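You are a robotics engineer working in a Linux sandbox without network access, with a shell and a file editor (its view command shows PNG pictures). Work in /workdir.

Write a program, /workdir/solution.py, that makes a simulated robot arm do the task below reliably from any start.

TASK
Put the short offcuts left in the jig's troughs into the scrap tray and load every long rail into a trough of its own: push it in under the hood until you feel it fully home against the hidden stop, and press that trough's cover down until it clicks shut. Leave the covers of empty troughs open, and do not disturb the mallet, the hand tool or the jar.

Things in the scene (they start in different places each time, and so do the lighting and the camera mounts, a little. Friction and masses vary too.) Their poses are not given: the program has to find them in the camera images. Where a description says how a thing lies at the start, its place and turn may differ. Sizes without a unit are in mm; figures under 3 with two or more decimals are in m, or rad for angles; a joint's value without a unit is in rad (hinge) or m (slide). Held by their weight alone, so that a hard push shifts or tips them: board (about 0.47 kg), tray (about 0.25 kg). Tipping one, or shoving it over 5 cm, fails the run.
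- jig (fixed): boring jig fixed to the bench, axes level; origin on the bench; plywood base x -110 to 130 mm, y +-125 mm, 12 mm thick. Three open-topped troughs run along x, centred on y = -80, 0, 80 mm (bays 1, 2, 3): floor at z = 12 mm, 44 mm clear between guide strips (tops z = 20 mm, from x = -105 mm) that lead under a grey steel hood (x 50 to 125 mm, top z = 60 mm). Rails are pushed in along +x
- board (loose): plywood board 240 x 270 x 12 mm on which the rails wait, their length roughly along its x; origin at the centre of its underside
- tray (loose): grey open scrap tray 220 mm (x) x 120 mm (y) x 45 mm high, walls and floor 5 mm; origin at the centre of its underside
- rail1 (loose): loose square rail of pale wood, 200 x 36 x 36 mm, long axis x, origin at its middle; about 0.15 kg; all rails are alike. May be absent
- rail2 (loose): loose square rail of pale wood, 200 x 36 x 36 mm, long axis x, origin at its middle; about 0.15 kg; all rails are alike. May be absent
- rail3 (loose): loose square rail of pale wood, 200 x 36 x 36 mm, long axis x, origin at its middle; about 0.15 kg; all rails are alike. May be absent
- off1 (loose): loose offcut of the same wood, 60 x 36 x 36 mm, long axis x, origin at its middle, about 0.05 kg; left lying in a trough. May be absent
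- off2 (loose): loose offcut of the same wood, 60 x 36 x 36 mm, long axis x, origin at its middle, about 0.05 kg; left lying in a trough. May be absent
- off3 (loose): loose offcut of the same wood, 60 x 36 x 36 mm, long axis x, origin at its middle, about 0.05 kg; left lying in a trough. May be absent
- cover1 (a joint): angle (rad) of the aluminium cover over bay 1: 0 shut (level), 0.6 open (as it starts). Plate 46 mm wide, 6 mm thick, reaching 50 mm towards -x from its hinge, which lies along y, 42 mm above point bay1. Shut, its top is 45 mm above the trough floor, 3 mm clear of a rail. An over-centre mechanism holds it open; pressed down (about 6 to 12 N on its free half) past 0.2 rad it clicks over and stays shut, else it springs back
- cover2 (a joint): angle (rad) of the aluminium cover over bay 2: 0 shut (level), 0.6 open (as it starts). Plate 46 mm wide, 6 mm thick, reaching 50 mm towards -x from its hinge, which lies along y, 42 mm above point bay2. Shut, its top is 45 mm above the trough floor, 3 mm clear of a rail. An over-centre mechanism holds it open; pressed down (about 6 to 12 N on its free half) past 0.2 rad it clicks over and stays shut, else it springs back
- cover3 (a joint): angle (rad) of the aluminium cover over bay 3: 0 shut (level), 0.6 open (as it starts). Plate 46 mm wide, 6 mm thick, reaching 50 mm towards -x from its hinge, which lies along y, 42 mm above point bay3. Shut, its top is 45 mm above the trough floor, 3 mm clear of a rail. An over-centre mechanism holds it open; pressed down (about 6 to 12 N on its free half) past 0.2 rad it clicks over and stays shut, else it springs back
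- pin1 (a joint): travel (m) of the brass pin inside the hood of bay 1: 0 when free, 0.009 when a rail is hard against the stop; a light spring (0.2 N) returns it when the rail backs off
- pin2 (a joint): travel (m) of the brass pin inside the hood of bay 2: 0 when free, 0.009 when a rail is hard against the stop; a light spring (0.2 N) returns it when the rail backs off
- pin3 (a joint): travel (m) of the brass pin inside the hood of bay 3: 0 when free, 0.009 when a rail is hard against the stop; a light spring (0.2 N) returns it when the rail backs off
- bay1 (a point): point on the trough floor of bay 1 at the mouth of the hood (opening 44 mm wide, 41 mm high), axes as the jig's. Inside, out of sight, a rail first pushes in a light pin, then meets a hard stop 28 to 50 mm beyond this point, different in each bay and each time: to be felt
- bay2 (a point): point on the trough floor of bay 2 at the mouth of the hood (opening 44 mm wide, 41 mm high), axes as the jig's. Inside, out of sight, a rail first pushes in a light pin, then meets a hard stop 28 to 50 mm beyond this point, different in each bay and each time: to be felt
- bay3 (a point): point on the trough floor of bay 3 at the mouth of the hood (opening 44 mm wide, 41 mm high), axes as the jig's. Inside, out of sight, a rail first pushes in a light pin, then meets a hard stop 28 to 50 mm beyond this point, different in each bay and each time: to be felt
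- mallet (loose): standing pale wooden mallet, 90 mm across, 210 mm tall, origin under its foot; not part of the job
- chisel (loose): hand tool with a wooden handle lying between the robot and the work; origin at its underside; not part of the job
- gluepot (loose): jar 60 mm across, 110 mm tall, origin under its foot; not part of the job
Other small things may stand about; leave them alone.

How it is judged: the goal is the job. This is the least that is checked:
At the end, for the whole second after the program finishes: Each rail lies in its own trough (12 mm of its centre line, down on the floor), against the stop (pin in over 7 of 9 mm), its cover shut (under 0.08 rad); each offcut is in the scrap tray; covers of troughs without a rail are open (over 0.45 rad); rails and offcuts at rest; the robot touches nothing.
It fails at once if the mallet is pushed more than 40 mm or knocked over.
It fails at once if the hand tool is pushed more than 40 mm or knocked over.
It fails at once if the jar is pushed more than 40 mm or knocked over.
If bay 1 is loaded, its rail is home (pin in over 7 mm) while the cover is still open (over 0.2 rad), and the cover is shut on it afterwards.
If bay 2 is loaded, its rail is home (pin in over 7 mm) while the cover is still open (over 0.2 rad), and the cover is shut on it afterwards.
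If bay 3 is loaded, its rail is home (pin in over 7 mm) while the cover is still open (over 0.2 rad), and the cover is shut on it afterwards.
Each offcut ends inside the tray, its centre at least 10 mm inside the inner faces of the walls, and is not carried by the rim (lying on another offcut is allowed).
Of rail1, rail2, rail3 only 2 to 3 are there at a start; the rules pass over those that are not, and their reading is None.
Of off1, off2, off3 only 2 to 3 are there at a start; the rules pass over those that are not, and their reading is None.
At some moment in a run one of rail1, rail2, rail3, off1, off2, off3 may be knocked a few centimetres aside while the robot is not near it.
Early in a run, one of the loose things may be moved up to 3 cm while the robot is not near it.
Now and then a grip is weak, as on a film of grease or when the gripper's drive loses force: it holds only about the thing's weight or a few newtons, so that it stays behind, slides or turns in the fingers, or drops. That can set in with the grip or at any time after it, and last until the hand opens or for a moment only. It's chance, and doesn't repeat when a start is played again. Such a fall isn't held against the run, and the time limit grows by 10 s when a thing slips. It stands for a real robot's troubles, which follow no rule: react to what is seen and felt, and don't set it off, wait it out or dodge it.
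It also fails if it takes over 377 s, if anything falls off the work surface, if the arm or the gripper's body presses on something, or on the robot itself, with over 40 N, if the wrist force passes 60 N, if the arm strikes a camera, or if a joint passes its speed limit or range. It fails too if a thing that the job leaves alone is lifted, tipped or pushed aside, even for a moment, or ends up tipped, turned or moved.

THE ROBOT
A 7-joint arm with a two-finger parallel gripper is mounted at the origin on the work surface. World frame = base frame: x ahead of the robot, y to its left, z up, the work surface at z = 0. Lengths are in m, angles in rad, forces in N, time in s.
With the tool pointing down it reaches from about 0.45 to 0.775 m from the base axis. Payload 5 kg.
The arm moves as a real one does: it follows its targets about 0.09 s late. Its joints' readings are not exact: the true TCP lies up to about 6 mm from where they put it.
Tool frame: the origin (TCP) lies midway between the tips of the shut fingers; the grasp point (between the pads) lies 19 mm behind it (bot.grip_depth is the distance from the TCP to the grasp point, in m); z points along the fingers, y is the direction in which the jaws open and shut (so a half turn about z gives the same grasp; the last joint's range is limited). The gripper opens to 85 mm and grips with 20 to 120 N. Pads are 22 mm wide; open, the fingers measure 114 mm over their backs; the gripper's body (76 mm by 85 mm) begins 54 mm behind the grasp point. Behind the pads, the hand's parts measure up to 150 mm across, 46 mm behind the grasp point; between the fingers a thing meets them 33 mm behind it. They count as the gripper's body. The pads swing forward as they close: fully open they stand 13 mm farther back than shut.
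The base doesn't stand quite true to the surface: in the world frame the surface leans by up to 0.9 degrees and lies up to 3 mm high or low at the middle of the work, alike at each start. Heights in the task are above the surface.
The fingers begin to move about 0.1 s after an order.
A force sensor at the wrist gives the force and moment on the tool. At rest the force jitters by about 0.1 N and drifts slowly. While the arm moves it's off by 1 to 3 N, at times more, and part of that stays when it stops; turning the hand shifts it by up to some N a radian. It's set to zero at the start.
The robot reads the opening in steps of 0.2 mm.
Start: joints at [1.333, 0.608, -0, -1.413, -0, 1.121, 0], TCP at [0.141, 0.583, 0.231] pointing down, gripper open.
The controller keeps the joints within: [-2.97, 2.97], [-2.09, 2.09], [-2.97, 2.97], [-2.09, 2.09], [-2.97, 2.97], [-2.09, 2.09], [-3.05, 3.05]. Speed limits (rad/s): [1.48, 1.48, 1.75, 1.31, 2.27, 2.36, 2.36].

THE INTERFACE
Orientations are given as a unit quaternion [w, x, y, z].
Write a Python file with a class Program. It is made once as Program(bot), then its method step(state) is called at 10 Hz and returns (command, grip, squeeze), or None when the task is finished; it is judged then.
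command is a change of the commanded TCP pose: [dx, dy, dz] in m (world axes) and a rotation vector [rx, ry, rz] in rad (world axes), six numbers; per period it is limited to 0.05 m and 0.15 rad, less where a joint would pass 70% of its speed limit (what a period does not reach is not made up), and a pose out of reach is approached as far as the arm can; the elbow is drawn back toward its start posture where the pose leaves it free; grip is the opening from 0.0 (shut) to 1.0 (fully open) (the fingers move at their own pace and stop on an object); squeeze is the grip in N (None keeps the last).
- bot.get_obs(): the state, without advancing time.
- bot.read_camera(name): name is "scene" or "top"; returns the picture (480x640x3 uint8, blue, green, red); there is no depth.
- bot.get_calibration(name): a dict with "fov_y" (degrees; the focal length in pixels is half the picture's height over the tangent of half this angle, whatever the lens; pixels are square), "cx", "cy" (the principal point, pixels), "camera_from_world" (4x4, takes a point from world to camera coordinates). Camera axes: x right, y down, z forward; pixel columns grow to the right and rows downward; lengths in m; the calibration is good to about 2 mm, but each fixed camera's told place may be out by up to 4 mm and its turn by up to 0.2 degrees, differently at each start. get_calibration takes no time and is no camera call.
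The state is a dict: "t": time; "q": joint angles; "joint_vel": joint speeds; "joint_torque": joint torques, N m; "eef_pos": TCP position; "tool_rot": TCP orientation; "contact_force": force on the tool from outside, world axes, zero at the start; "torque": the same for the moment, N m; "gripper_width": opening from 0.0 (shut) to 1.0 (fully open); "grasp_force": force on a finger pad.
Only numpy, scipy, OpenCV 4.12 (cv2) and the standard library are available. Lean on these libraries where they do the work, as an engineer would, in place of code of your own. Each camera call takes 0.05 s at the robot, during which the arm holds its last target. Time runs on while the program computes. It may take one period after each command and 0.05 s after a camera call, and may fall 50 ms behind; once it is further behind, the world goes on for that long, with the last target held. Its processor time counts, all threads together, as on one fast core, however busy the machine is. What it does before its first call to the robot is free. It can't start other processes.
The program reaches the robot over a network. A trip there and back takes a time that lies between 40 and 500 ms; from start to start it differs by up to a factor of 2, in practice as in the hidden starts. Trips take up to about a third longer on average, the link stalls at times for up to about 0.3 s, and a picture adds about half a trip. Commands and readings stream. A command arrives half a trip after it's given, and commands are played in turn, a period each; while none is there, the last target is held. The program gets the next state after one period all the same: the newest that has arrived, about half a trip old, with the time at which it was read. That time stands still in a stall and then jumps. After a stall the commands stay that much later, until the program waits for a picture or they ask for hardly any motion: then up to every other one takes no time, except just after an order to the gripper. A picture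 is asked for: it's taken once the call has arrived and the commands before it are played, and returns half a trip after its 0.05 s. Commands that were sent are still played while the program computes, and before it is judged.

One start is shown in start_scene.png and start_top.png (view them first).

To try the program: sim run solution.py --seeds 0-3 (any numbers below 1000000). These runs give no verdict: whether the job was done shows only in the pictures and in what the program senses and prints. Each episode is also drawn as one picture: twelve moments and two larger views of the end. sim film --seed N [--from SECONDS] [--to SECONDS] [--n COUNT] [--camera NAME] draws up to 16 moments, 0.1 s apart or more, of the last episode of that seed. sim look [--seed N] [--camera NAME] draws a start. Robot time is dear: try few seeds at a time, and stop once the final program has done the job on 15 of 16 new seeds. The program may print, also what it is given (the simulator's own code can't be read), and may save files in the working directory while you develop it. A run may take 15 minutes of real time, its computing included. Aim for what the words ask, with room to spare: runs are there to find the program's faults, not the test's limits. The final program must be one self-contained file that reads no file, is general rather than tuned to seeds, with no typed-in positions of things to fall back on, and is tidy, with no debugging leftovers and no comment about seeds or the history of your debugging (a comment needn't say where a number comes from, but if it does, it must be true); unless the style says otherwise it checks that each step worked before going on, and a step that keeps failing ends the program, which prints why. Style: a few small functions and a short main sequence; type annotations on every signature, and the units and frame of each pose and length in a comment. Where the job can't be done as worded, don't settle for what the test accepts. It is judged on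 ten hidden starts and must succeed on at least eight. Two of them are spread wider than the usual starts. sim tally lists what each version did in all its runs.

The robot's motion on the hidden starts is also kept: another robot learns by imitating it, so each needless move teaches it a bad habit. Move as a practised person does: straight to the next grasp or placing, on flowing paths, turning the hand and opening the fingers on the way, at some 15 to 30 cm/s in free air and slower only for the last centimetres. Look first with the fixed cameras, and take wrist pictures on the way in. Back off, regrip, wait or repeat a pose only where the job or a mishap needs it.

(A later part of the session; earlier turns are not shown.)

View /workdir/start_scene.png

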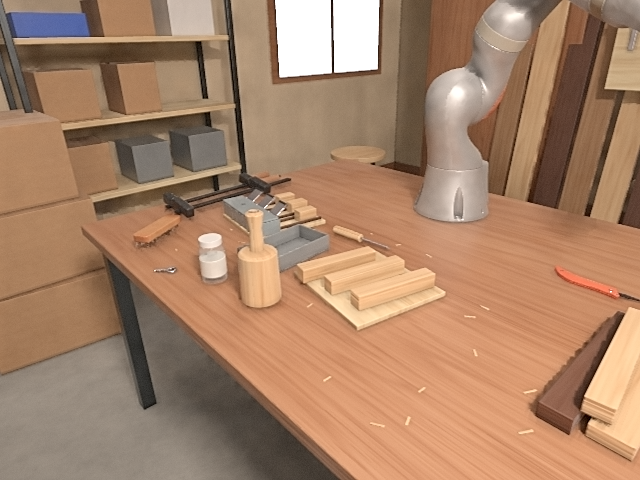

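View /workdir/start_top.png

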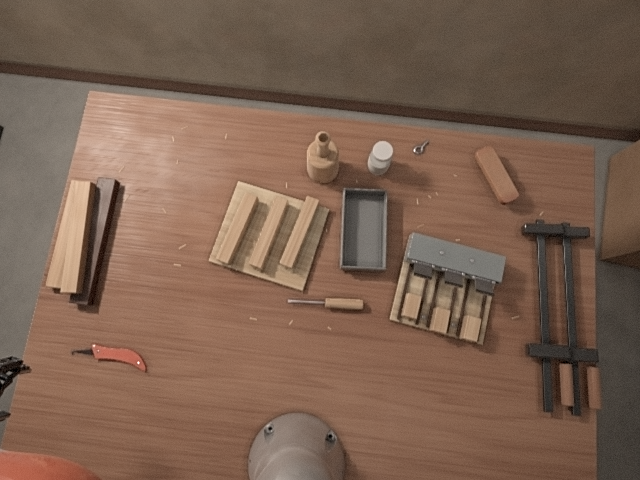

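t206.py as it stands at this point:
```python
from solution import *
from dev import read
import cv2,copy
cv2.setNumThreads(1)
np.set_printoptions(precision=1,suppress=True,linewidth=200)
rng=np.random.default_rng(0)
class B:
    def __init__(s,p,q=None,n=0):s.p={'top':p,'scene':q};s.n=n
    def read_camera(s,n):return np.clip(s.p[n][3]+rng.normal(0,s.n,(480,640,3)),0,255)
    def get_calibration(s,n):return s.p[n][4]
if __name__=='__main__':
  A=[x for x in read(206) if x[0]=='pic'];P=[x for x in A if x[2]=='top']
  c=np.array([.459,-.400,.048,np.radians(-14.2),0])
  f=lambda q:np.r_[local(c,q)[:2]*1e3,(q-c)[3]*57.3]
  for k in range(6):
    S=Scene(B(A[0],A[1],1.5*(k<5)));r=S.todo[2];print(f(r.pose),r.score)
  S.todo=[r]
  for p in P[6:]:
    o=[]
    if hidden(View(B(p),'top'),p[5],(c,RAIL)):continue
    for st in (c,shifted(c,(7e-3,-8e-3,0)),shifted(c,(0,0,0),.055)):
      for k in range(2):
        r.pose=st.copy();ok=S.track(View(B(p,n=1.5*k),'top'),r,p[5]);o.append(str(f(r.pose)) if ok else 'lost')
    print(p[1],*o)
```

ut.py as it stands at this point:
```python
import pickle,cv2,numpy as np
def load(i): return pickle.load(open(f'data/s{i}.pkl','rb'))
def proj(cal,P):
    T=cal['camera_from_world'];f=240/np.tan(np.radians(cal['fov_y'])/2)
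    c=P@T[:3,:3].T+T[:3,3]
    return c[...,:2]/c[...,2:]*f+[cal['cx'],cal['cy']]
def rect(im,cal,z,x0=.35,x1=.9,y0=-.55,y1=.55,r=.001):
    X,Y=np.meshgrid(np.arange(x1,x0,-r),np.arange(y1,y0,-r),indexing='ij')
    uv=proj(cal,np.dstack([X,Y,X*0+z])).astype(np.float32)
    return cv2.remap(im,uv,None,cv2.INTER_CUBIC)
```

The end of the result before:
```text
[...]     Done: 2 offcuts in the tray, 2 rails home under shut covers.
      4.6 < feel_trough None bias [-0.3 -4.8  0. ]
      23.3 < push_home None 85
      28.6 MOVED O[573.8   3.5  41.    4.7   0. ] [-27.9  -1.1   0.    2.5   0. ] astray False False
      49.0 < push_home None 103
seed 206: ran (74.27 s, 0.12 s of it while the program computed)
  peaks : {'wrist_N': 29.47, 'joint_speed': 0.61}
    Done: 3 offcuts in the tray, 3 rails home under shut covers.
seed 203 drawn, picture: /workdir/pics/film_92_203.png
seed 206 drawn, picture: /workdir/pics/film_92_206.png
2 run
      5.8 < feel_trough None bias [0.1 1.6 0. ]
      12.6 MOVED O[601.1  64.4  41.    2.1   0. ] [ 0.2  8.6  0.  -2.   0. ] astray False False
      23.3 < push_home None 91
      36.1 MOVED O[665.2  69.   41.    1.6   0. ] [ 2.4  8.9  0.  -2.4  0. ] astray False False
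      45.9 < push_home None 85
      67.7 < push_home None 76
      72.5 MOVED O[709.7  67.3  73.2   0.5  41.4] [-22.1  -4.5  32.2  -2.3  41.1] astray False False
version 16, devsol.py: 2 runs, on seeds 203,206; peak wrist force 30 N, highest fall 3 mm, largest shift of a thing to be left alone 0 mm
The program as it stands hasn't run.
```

```bash
cd /workdir && sim run solution.py --seeds 300-315 2>&1 | sed 's/(forces smoothed.*//' | grep -v drawn; sim tally | tail -2; cat ends.py
```

```text
seed 300: ran (61.77 s, 0.2 s of it while the program computed)
  peaks 
  printed:
    Done: 3 offcuts in the tray, 2 rails home under shut covers.
seed 301: ran (58.59 s, 0.17 s of it while the program computed)
  peaks 
  printed:
    Done: 3 offcuts in the tray, 2 rails home under shut covers.
seed 302: ran (75.11 s, 0.17 s of it while the program computed)
  peaks 
  printed:
    Done: 3 offcuts in the tray, 3 rails home under shut covers.
seed 303: ran (76.03 s, 0.24 s of it while the program computed)
  peaks 
  printed:
    Done: 3 offcuts in the tray, 3 rails home under shut covers.
seed 304: ran (52.96 s, 0.2 s of it while the program computed)
  peaks 
  printed:
    Done: 3 offcuts in the tray, 2 rails home under shut covers.
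seed 305: ran (58.83 s, 0.19 s of it while the program computed)
  peaks 
  printed:
    Done: 3 offcuts in the tray, 2 rails home under shut covers.
seed 306: ran (56.09 s, 0.18 s of it while the program computed)
  peaks 
  printed:
    A rail has shifted in the fingers or caught: gripping it afresh.
    Done: 2 offcuts in the tray, 2 rails home under shut covers.
seed 307: ran (54.67 s, 0.27 s of it while the program computed)
  peaks 
  printed:
    Done: 2 offcuts in the tray, 2 rails home under shut covers.
seed 308: ran (65.84 s, 0.15 s of it while the program computed)
  peaks 
  printed:
    Done: 2 offcuts in the tray, 3 rails home under shut covers.
seed 309: ran (67.92 s, 0.28 s of it while the program computed)
  peaks 
  printed:
    Missed or lost the offcut: looking for it.
    Done: 3 offcuts in the tray, 2 rails home under shut covers.
seed 310: ran (82.93 s, 0.31 s of it while the program computed)
  peaks 
  printed:
    Missed or lost the rail: looking for it.
    Done: 3 offcuts in the tray, 3 rails home under shut covers.
seed 311: ran (68.93 s, 0.2 s of it while the program computed)
  peaks 
  printed:
    Done: 2 offcuts in the tray, 3 rails home under shut covers.
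seed 312: ran (62.11 s, 0.22 s of it while the program computed)
  peaks 
  printed:
    Done: 3 offcuts in the tray, 2 rails home under shut covers.
seed 313: ran (50.94 s, 0.15 s of it while the program computed)
  peaks 
  printed:
    Done: 2 offcuts in the tray, 2 rails home under shut covers.
seed 314: ran (75.65 s, 0.31 s of it while the program computed)
  peaks 
  printed:
    Missed or lost the offcut: looking for it.
    Missed or lost the offcut: looking for it.
    Done: 3 offcuts in the tray, 2 rails home under shut covers.
seed 315: ran (56.62 s, 0.19 s of it while the program computed)
  peaks 
  printed:
    Done: 2 offcuts in the tray, 2 rails home under shut covers.
16 run
version 16, devsol.py: 2 runs, on seeds 203,206; peak wrist force 30 N, highest fall 3 mm, largest shift of a thing to be left alone 0 mm
version 17, solution.py as it stands: 16 runs, on seeds 300-315; peak wrist force 39 N, highest fall 3 mm, largest shift of a thing to be left alone 0 mm
import sys,glob,cv2,numpy as np,os
O=[]
for s in sys.argv[1:]:
    im=cv2.imread(max(glob.glob(f'pics/film_*_{s}.png'),key=os.path.getmtime))[675:]
    o=np.hstack([im[90:340,110:510],im[140:390,700:1130]]);cv2.putText(o,s,(5,25),0,.9,(0,255,255),2);O.append(o)
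if len(O)%2:O.append(O[0]*0)
cv2.imwrite('a.png',np.vstack([np.hstack(O[i:i+2]) for i in range(0,len(O),2)]))
```

```bash
cd /workdir && python3 ends.py $(seq 308 315) && mv a.png b.png && python3 ends.py $(seq 300 307); wc -l solution.py; python3 -m pyflakes solution.py; grep -n -i -E "seed|debug|open\(|pickle" solution.py
```

View /workdir/a.png

View /workdir/b.png

```text
959 solution.py
```

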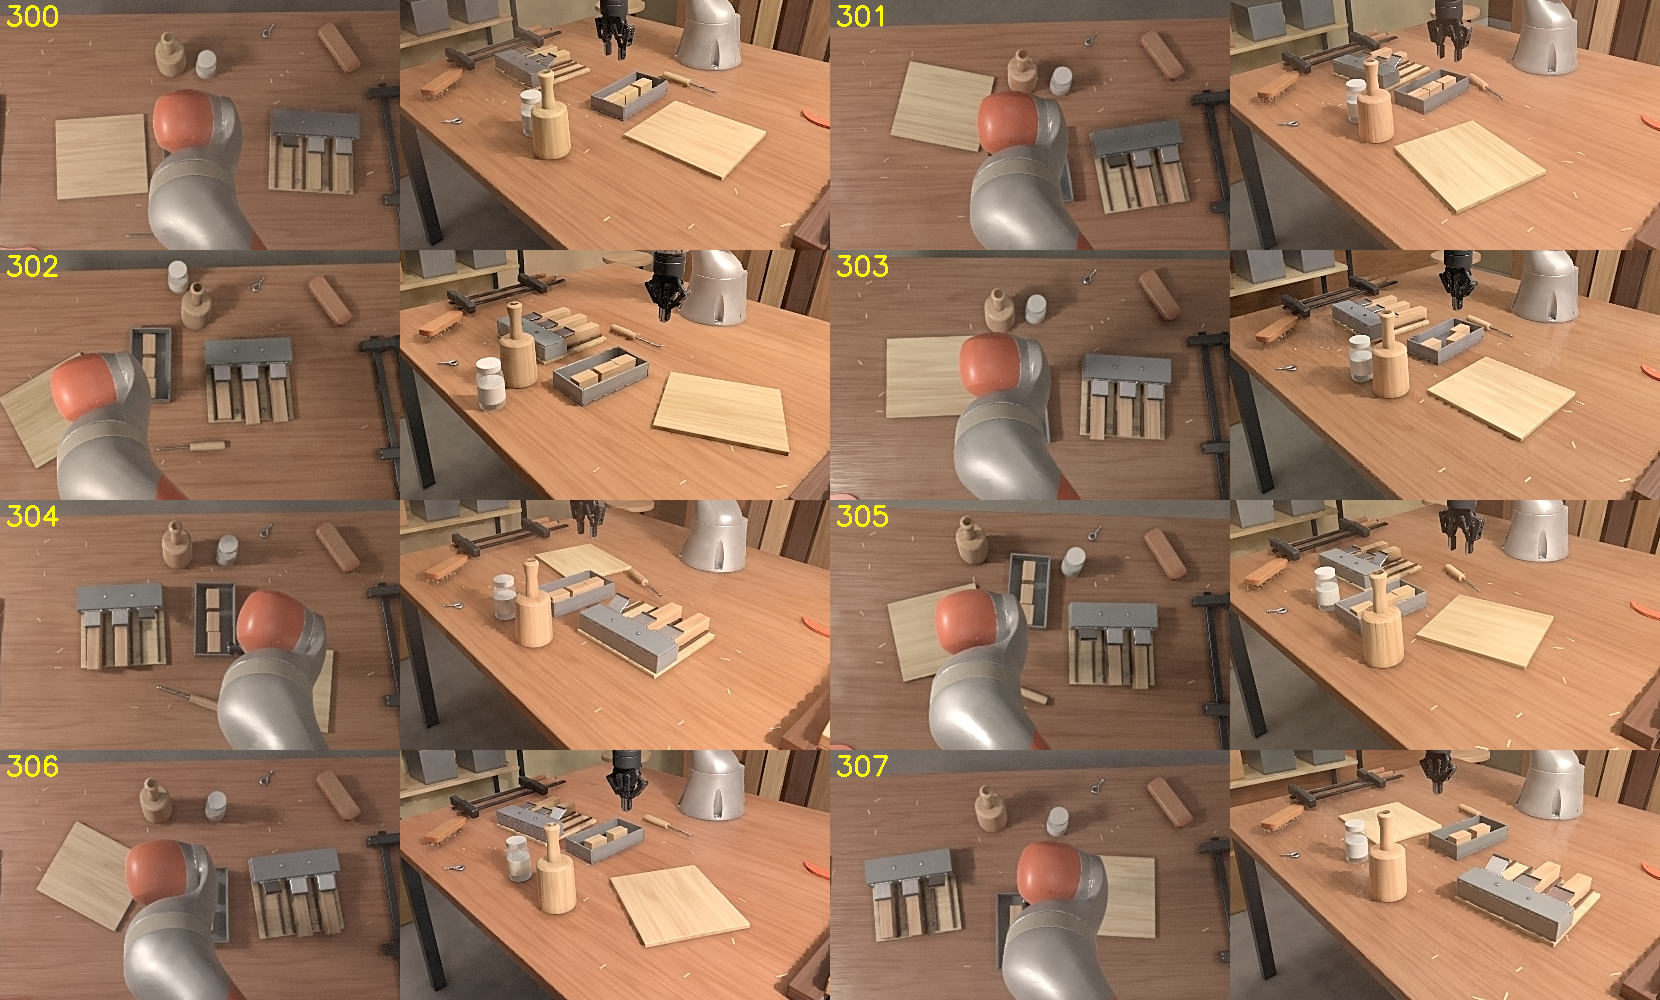

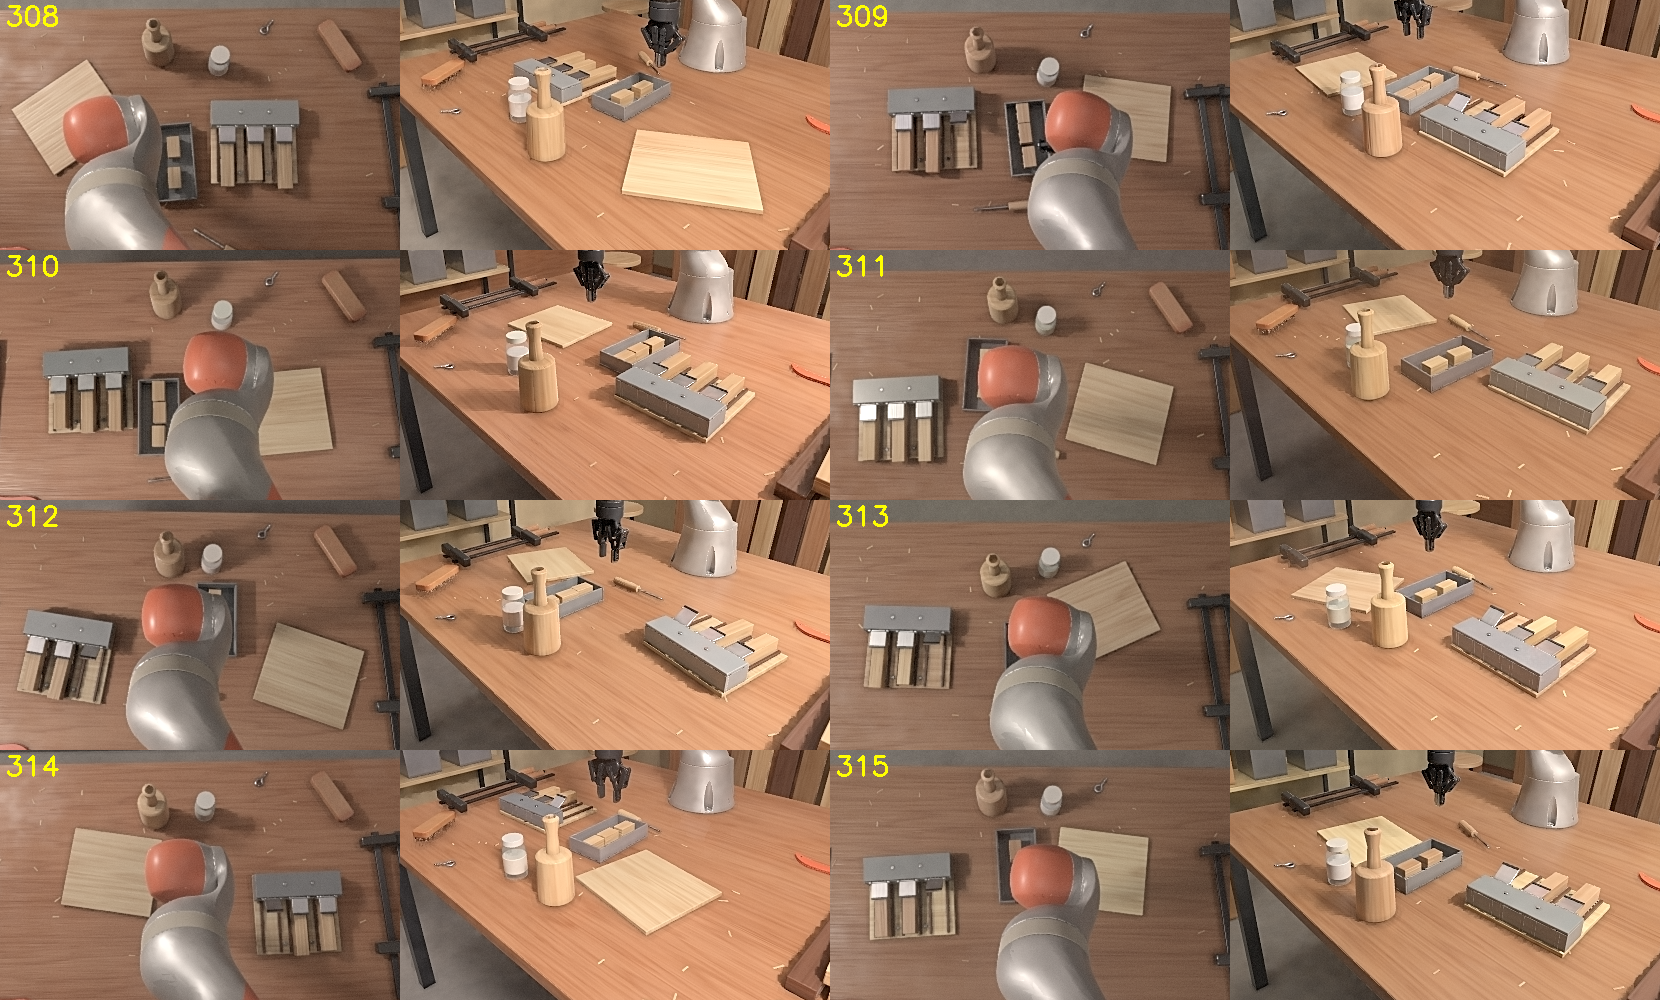

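```bash
cd /workdir && python3 - <<'E'
import subprocess,cv2,numpy as np
R=[]
for s,a,b in((303,34,76),(308,31,65.8),(312,33,62.1)):
    f=subprocess.run(f'sim film --seed {s} --from {a} --to {b} --n 4 --camera top'.split(),capture_output=True,text=True).stdout.split()[-1]
    im=cv2.imread(f);x=110 if s==312 else 260
    R.append(np.hstack([cv2.resize(im[r*450+150:r*450+310,c*600+x:c*600+x+250],None,fx=2,fy=2,interpolation=cv2.INTER_CUBIC) for r in(0,1) for c in (0,1)]))
import glob
R.append(np.hstack([cv2.resize(cv2.imread(glob.glob(f'pics/film_*_{s}.png')[0])[675+180:675+270,780:980],None,fx=5,fy=5,interpolation=cv2.INTER_CUBIC) for s in (303,312)]))
cv2.imwrite('a.png',np.vstack(R))
E
sim film --seed 312 --from 55 --to 62.1 --n 9 --camera top
```

View /workdir/a.png

```text
picture: /workdir/pics/part_30_312.png
```

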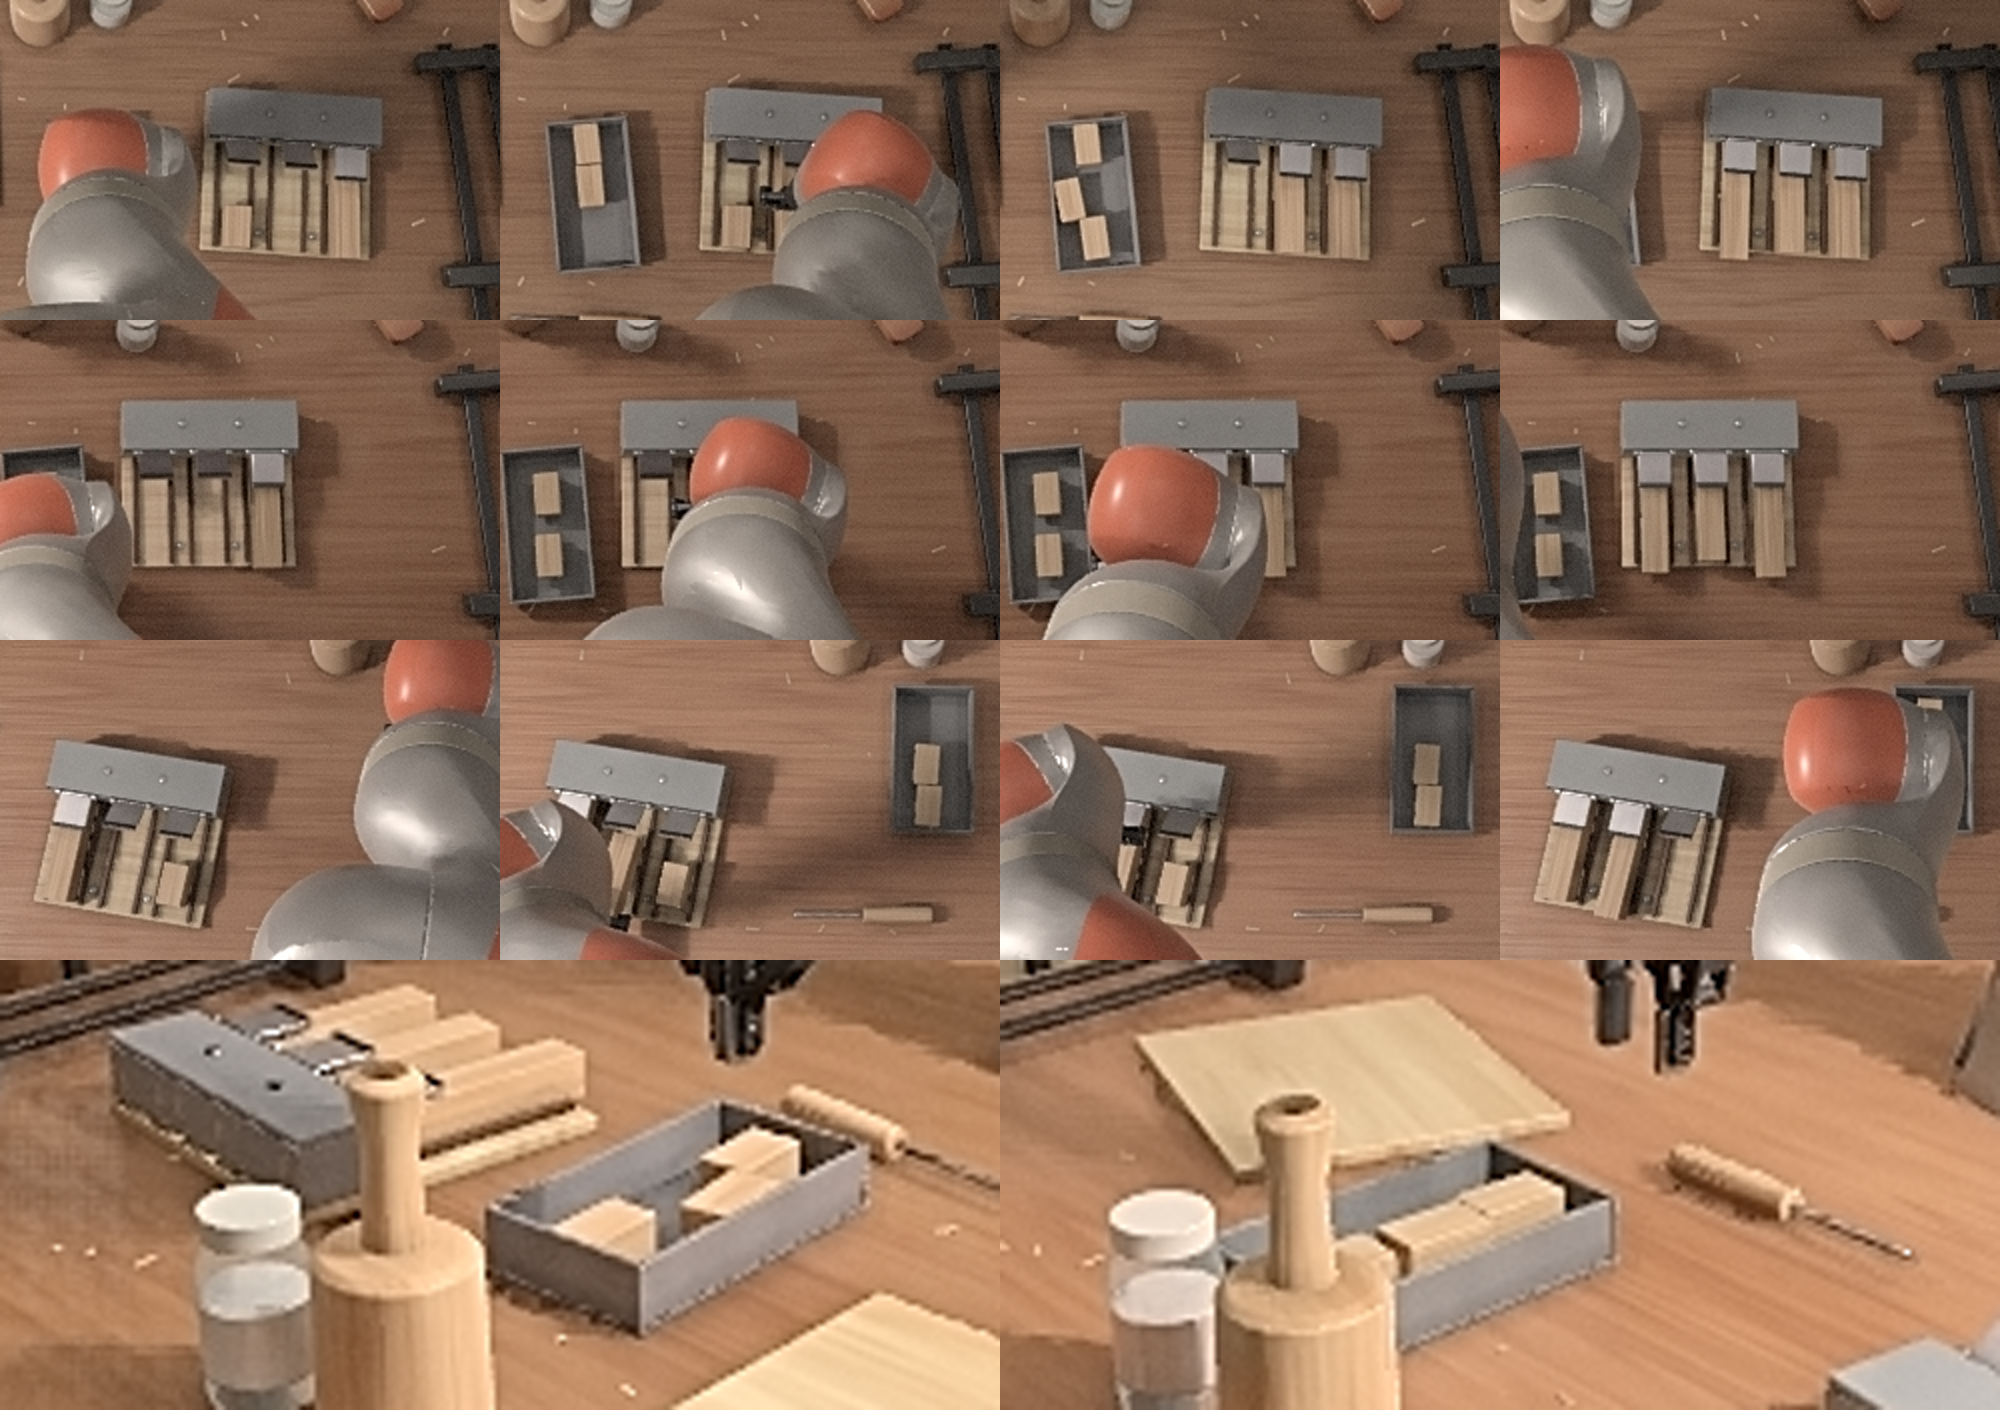

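```bash
cd /workdir && cat > tfr.py <<'E'
from t206 import *
import glob,re,os
def front(jig,view,bay):
    x = np.arange(-0.08, -0.22, -0.001)
    top = place(jig, np.dstack(np.broadcast_arrays(x, bay + np.c_[-0.009:0.01:0.003], FLOOR + SIDE)))
    colour = view.sample(view.colour, top).mean(0)
    jump=np.linalg.norm(colour[8:] - colour[:-8], axis=1)
    i=np.argmax(jump>0.08)+8
    g=np.linalg.norm(np.gradient(colour,axis=0),axis=1)
    w=g[i-5:i+7]**3
    return x[i]+.2,np.average(x[i-5:i+7],weights=w)+.2
if __name__=='__main__':
  for f in sorted(glob.glob('logs/s*.pkl'),key=os.path.getmtime)[-36:]:
    s=f[6:-4];L=read(s)
    try:j=[x[1] for x in L if x[0]=='jig'][0]
    except:continue
    ld={};last=None
    for x in L:
        if x[0]=='row':last=x[1]
        if x[0]=='ev' and '< push_home' in x[1]:
            b=min(BAYS,key=lambda b:abs(b-local(j,last[1:4])[1]));ld.setdefault(b,[]).append('felt '+x[1].split()[-1]+':')
        if x[0]=='pic' and x[2]=='top' and ld:
            v=View(B(x),'top')
            for b in ld:
                h=hidden(v,x[5],(shifted(j,(-.12,b,SIDE)),OFFCUT))
                ld[b].append('-' if h else '%.0f/%.1f'%tuple(np.array(front(j,v,b))*1e3))
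    for b in ld:print(s,*ld[b])
E
python3 tfr.py
cat > audit.py <<'E'
from tfr import *
import subprocess,sys
from ut import load
cal=load(0)['top_cal']
def frames(s,a,b):
    f=subprocess.run(f'sim film --seed {s} --from {a} --n 4 --camera top'.split()+(['--to',str(b)] if b else []),capture_output=True,text=True).stdout.split()[-1]
    im=cv2.imread(f);os.remove(f)
    return [cv2.resize(im[r:r+450,c:c+600],(640,480),interpolation=cv2.INTER_CUBIC) for r in(0,450) for c in(0,600)]
os.makedirs('fr',exist_ok=True)
for s in sys.argv[1:]:
    F=frames(s,0,36)+frames(s,27,42)+frames(s,45,None);F=[F[i] for i in(0,2,4,5,3,6,7,8,9,10,11)];np.save(f'fr/{s}.npy',F)
    V=[View(B((0,0,0,f,cal)),'top') for f in F];j=find_jig(V[0])
    for b in BAYS:
        o=[]
        for v in V[1:]:
            same=abs(face_colour(v,(.04,.04),shifted(j,(.02,b,.057)))-face_colour(V[0],(.04,.04),shifted(j,(.02,b,.057))))[0]>.15
            P=patch(shifted(j,(-.08,b,.048)),.13,.02,.005);c=v.sample(v.colour,P)
            ok=v.sample(v.grey,P).mean()<.15 and c[...,1].max()<1.3 and same
            o.append('%5.1f'%(front(j,v,b)[1]*1e3) if ok else '    -')
        print(s,*o)
E
time python3 audit.py $(seq 300 315)
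```

```text
8 felt 93.0: - 93/91.3 94/91.4 - 94/91.6 94/91.5
8 felt 86.1: - 87/85.5 87/85.6
8 felt 79.2: 83/80.5
7 felt 85.7: - 87/84.7 86/83.9 - 87/84.9 87/83.6 87/84.6
7 felt 97.7: - 89/84.4 97/96.3 96/93.8
7 felt 95.2: 98/96.7
9 felt 93.4: - 96/94.5 96/95.1 96/95.0 - 95/91.3 - 96/94.6 96/94.6 - 96/95.0 96/94.7
9 felt 90.0: - 91/87.8 91/87.8 91/87.8 91/87.9 91/87.8
9 felt 90.2: 92/88.3
10 felt 106.1: - 46/44.8 - felt 95.7: 94/89.5 - 93/89.0 93/89.1 - 93/89.1
10 felt 90.6: - 92/90.2 92/89.8 - 92/89.9
10 felt 91.6: 95/91.0
11 felt 84.2: - 83/80.8 83/80.8 - 83/80.8 83/80.7
11 felt 94.3: - 95/90.3 95/90.1
11 felt 83.3: 84/82.7
12 felt 83.6: - 84/81.6 84/81.7 - 84/81.6 84/81.5 84/81.4
12 felt 96.6: - 98/96.2 98/96.4 98/96.5
12 felt 83.7: 87/84.2
14 felt 89.5: - 93/90.5 94/90.8 - - 94/90.5 93/90.7 94/90.5
14 felt 94.0: - 97/93.9 97/94.0 97/93.8
14 felt 78.1: 82/79.9
13 felt None: - - 87/84.6 - 87/84.8 87/84.6 87/84.9
13 felt None: 91/89.3
15 felt None: - 88/85.6 88/85.5 -
15 felt None: -
16 felt None: - 94/89.4 94/89.8 - 92/88.3 94/89.6
16 felt None: - 88/85.5 88/85.4
18 felt None: - 94/90.7 96/94.5 - 96/94.4 96/94.4 96/94.4
18 felt None: - 90/87.8 90/87.7 90/87.6
18 felt None: 80/76.8
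17 felt None: - 89/86.3 89/86.4 - - 88/86.1 - 88/86.3 89/86.2 88/86.0
17 felt None: - - 82/79.8 - 82/80.1 82/80.1 82/80.1
17 felt None: 98/97.6
20 felt None: - 79/77.1 79/76.7 - 79/76.8 79/76.7 79/76.9
20 felt None: - 83/81.9 83/82.0 84/81.9
20 felt None: 83/80.8
19 felt None: - 92/90.7 92/91.1 - 92/90.6 92/90.1
19 felt None: - 99/96.7 98/95.2
19 felt None: 91/86.8
21 felt None: - 83/80.8 82/80.7 - 83/81.1 83/81.1 83/81.1
21 felt None: - 91/90.1 91/90.1 91/90.2
21 felt None: 82/81.3
22 felt None: - 83/81.7 85/82.8 83/81.7
22 felt None: 89/86.5
23 felt None: - 80/79.4 80/79.4 - 81/79.4 80/79.4 81/79.3
23 felt None: - 84/81.5 84/81.5 84/81.5
23 felt None: 89/86.6
102 felt 84: - 82/80.4 82/80.4 82/80.5
102 felt 85: 81/78.5
101 felt 72: - 77/75.0 44/43.1 - felt 77: 77/75.5
101 felt 88: - 88/86.0
103 felt 96: - 99/97.5 99/97.8 - 99/97.6 99/97.8
103 felt 77: - 80/77.5 80/77.5
103 felt 97: 101/98.3
100 felt 90: - - 84/83.4 - 85/83.2 84/83.2 - 85/83.3 84/83.2
100 felt 92: - 86/84.7 86/84.7
100 felt 90: 88/87.6
104 felt 84: - 88/85.2 88/85.3 - 88/85.2 88/85.2
104 felt 86: - 89/87.0 89/87.0
105 felt 79: - 83/81.0 82/80.9 - - 82/81.0 82/80.9
105 felt 81: - 87/85.9 87/85.8
106 felt 78: - 80/77.3 80/77.5 - - 81/77.8 - 81/77.8 81/77.9
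106 felt 83: - - 87/83.9 - 88/84.1 87/84.1
107 felt 81: - 81/79.2 81/79.3 - 81/79.6 81/79.4
107 felt 78: - 80/77.5 80/77.6
209 felt 83: - 86/82.4 86/82.2 - 86/82.2 86/82.3 86/82.4
209 felt 89: - - 92/88.9 92/88.9
209 felt 86: 89/86.0
203 felt 85: - 80/78.0 80/78.4 80/78.3
203 felt 103: 99/98.6
206 felt 91: - 92/89.2 92/88.1 - 92/88.4 92/88.2 92/89.0
206 felt 85: - 88/85.9 88/85.9 88/86.0
206 felt 76: 80/77.9
300     -     -     -  95.9  96.0     -     -     -     -  96.1
300     -     -     -  87.3     -     -     -     -     -  96.7
300     -     -     - 110.3     -     -     -     -     -     -
301     -     -  89.8  88.9  88.7     -     -     -  89.7  89.9
301     -     -     -     - 107.8     -     -     -     -  91.0
301     -     -     -     -     -     -     -     -     -     -
302     -     -  78.4  78.7  78.7     -     -  78.3  78.4  78.4
302     - 111.2     -  84.4  84.4     -     -  76.1     -  75.9
302     - 102.0     - 101.0 100.6     -     -     -     -  94.8
303     -     -     -  88.0  87.7     -     -     -     -  88.0
303 114.2 113.7     -     -     -     -     -     -     -  87.2
303     -     -     -     -     -     -     -     -     -  76.4
304     -     -     -     -     -     -     -     -     -     -
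304     -     -     -     -     -     -     -     -  83.7  83.6
304     -     -  79.9     -     -     -     -     -  80.0  79.9
305     -     -  76.4  77.1  76.4     -     -     -  76.5  76.1
305     -     -     - 100.0  99.7     -     -     -  85.2  85.1
305     -     -     - 114.0 114.2     -     -     -     -     -
306     -     -  77.1  77.0  76.8     -     -     -     -  76.9
306     -     -     -     -     -     -     -     -     -  79.8
306     -     -     -     -     -     -     -     -     -     -
307     -     -     -     -     -     -     -     -     -     -
307     -     -     -     -     -     -     -     -     -  87.2
307     -     -  93.1  93.1  93.1     -     -     -     -  93.1
308     -     -  83.5  83.3     -     -     -  70.6  95.3  70.7
308     -     -     -     -     -     -     -  95.4     -  95.4
308     -     -     -     -     -     -     -     -     -  77.7
309     -     -     -     -     -     -     -     -     -     -
309     -     -     -     -     -     -     -     -     -  76.9
309     -     -     -     -     -  86.8  86.7     -     -  86.8
310     -     -     -     -     -     -     -     -     -  81.7
310     -     -     -     -     -     -     -     -     -  80.7
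310     -     -  85.8  85.9  85.9  85.8  85.9     -     -  85.8
311     -     -     -     -     -     -     -     -     -  84.6
311     -     -     -     -     -     -     -  87.6     -  87.6
311     -     -  96.6  96.6  96.7     -     -  96.5     -  96.6
312 113.8     -     -     -     -  92.0     - 114.0     -     -
312     -     -     -     -     -     -     -     -     -  84.0
312     -     -  90.6  90.6  90.6     -     -     -     -  90.5
313 111.3     -     -     -     -     -     -     -     -     -
313     -     -     -     -     -     -     -     - 103.8 103.9
313     -     -  92.2     -     -     -     -     -  92.3  92.2
314     -     -     -  97.5  97.6  98.0     -     -  97.9  97.9
314     -     -     -     -     -     -     -     -  89.2  89.5
314     -     -     -     -     -     -     -     -     -     -
315     -  86.5     -     -     -     -     -     -     -     -
315     -     -     -     -     -     -     -     -     -  95.6
315     -     -     -  91.5  91.7     -     -     -     -  91.4

real	2m4.140s
user	0m13.279s
sys	0m1.013s
```

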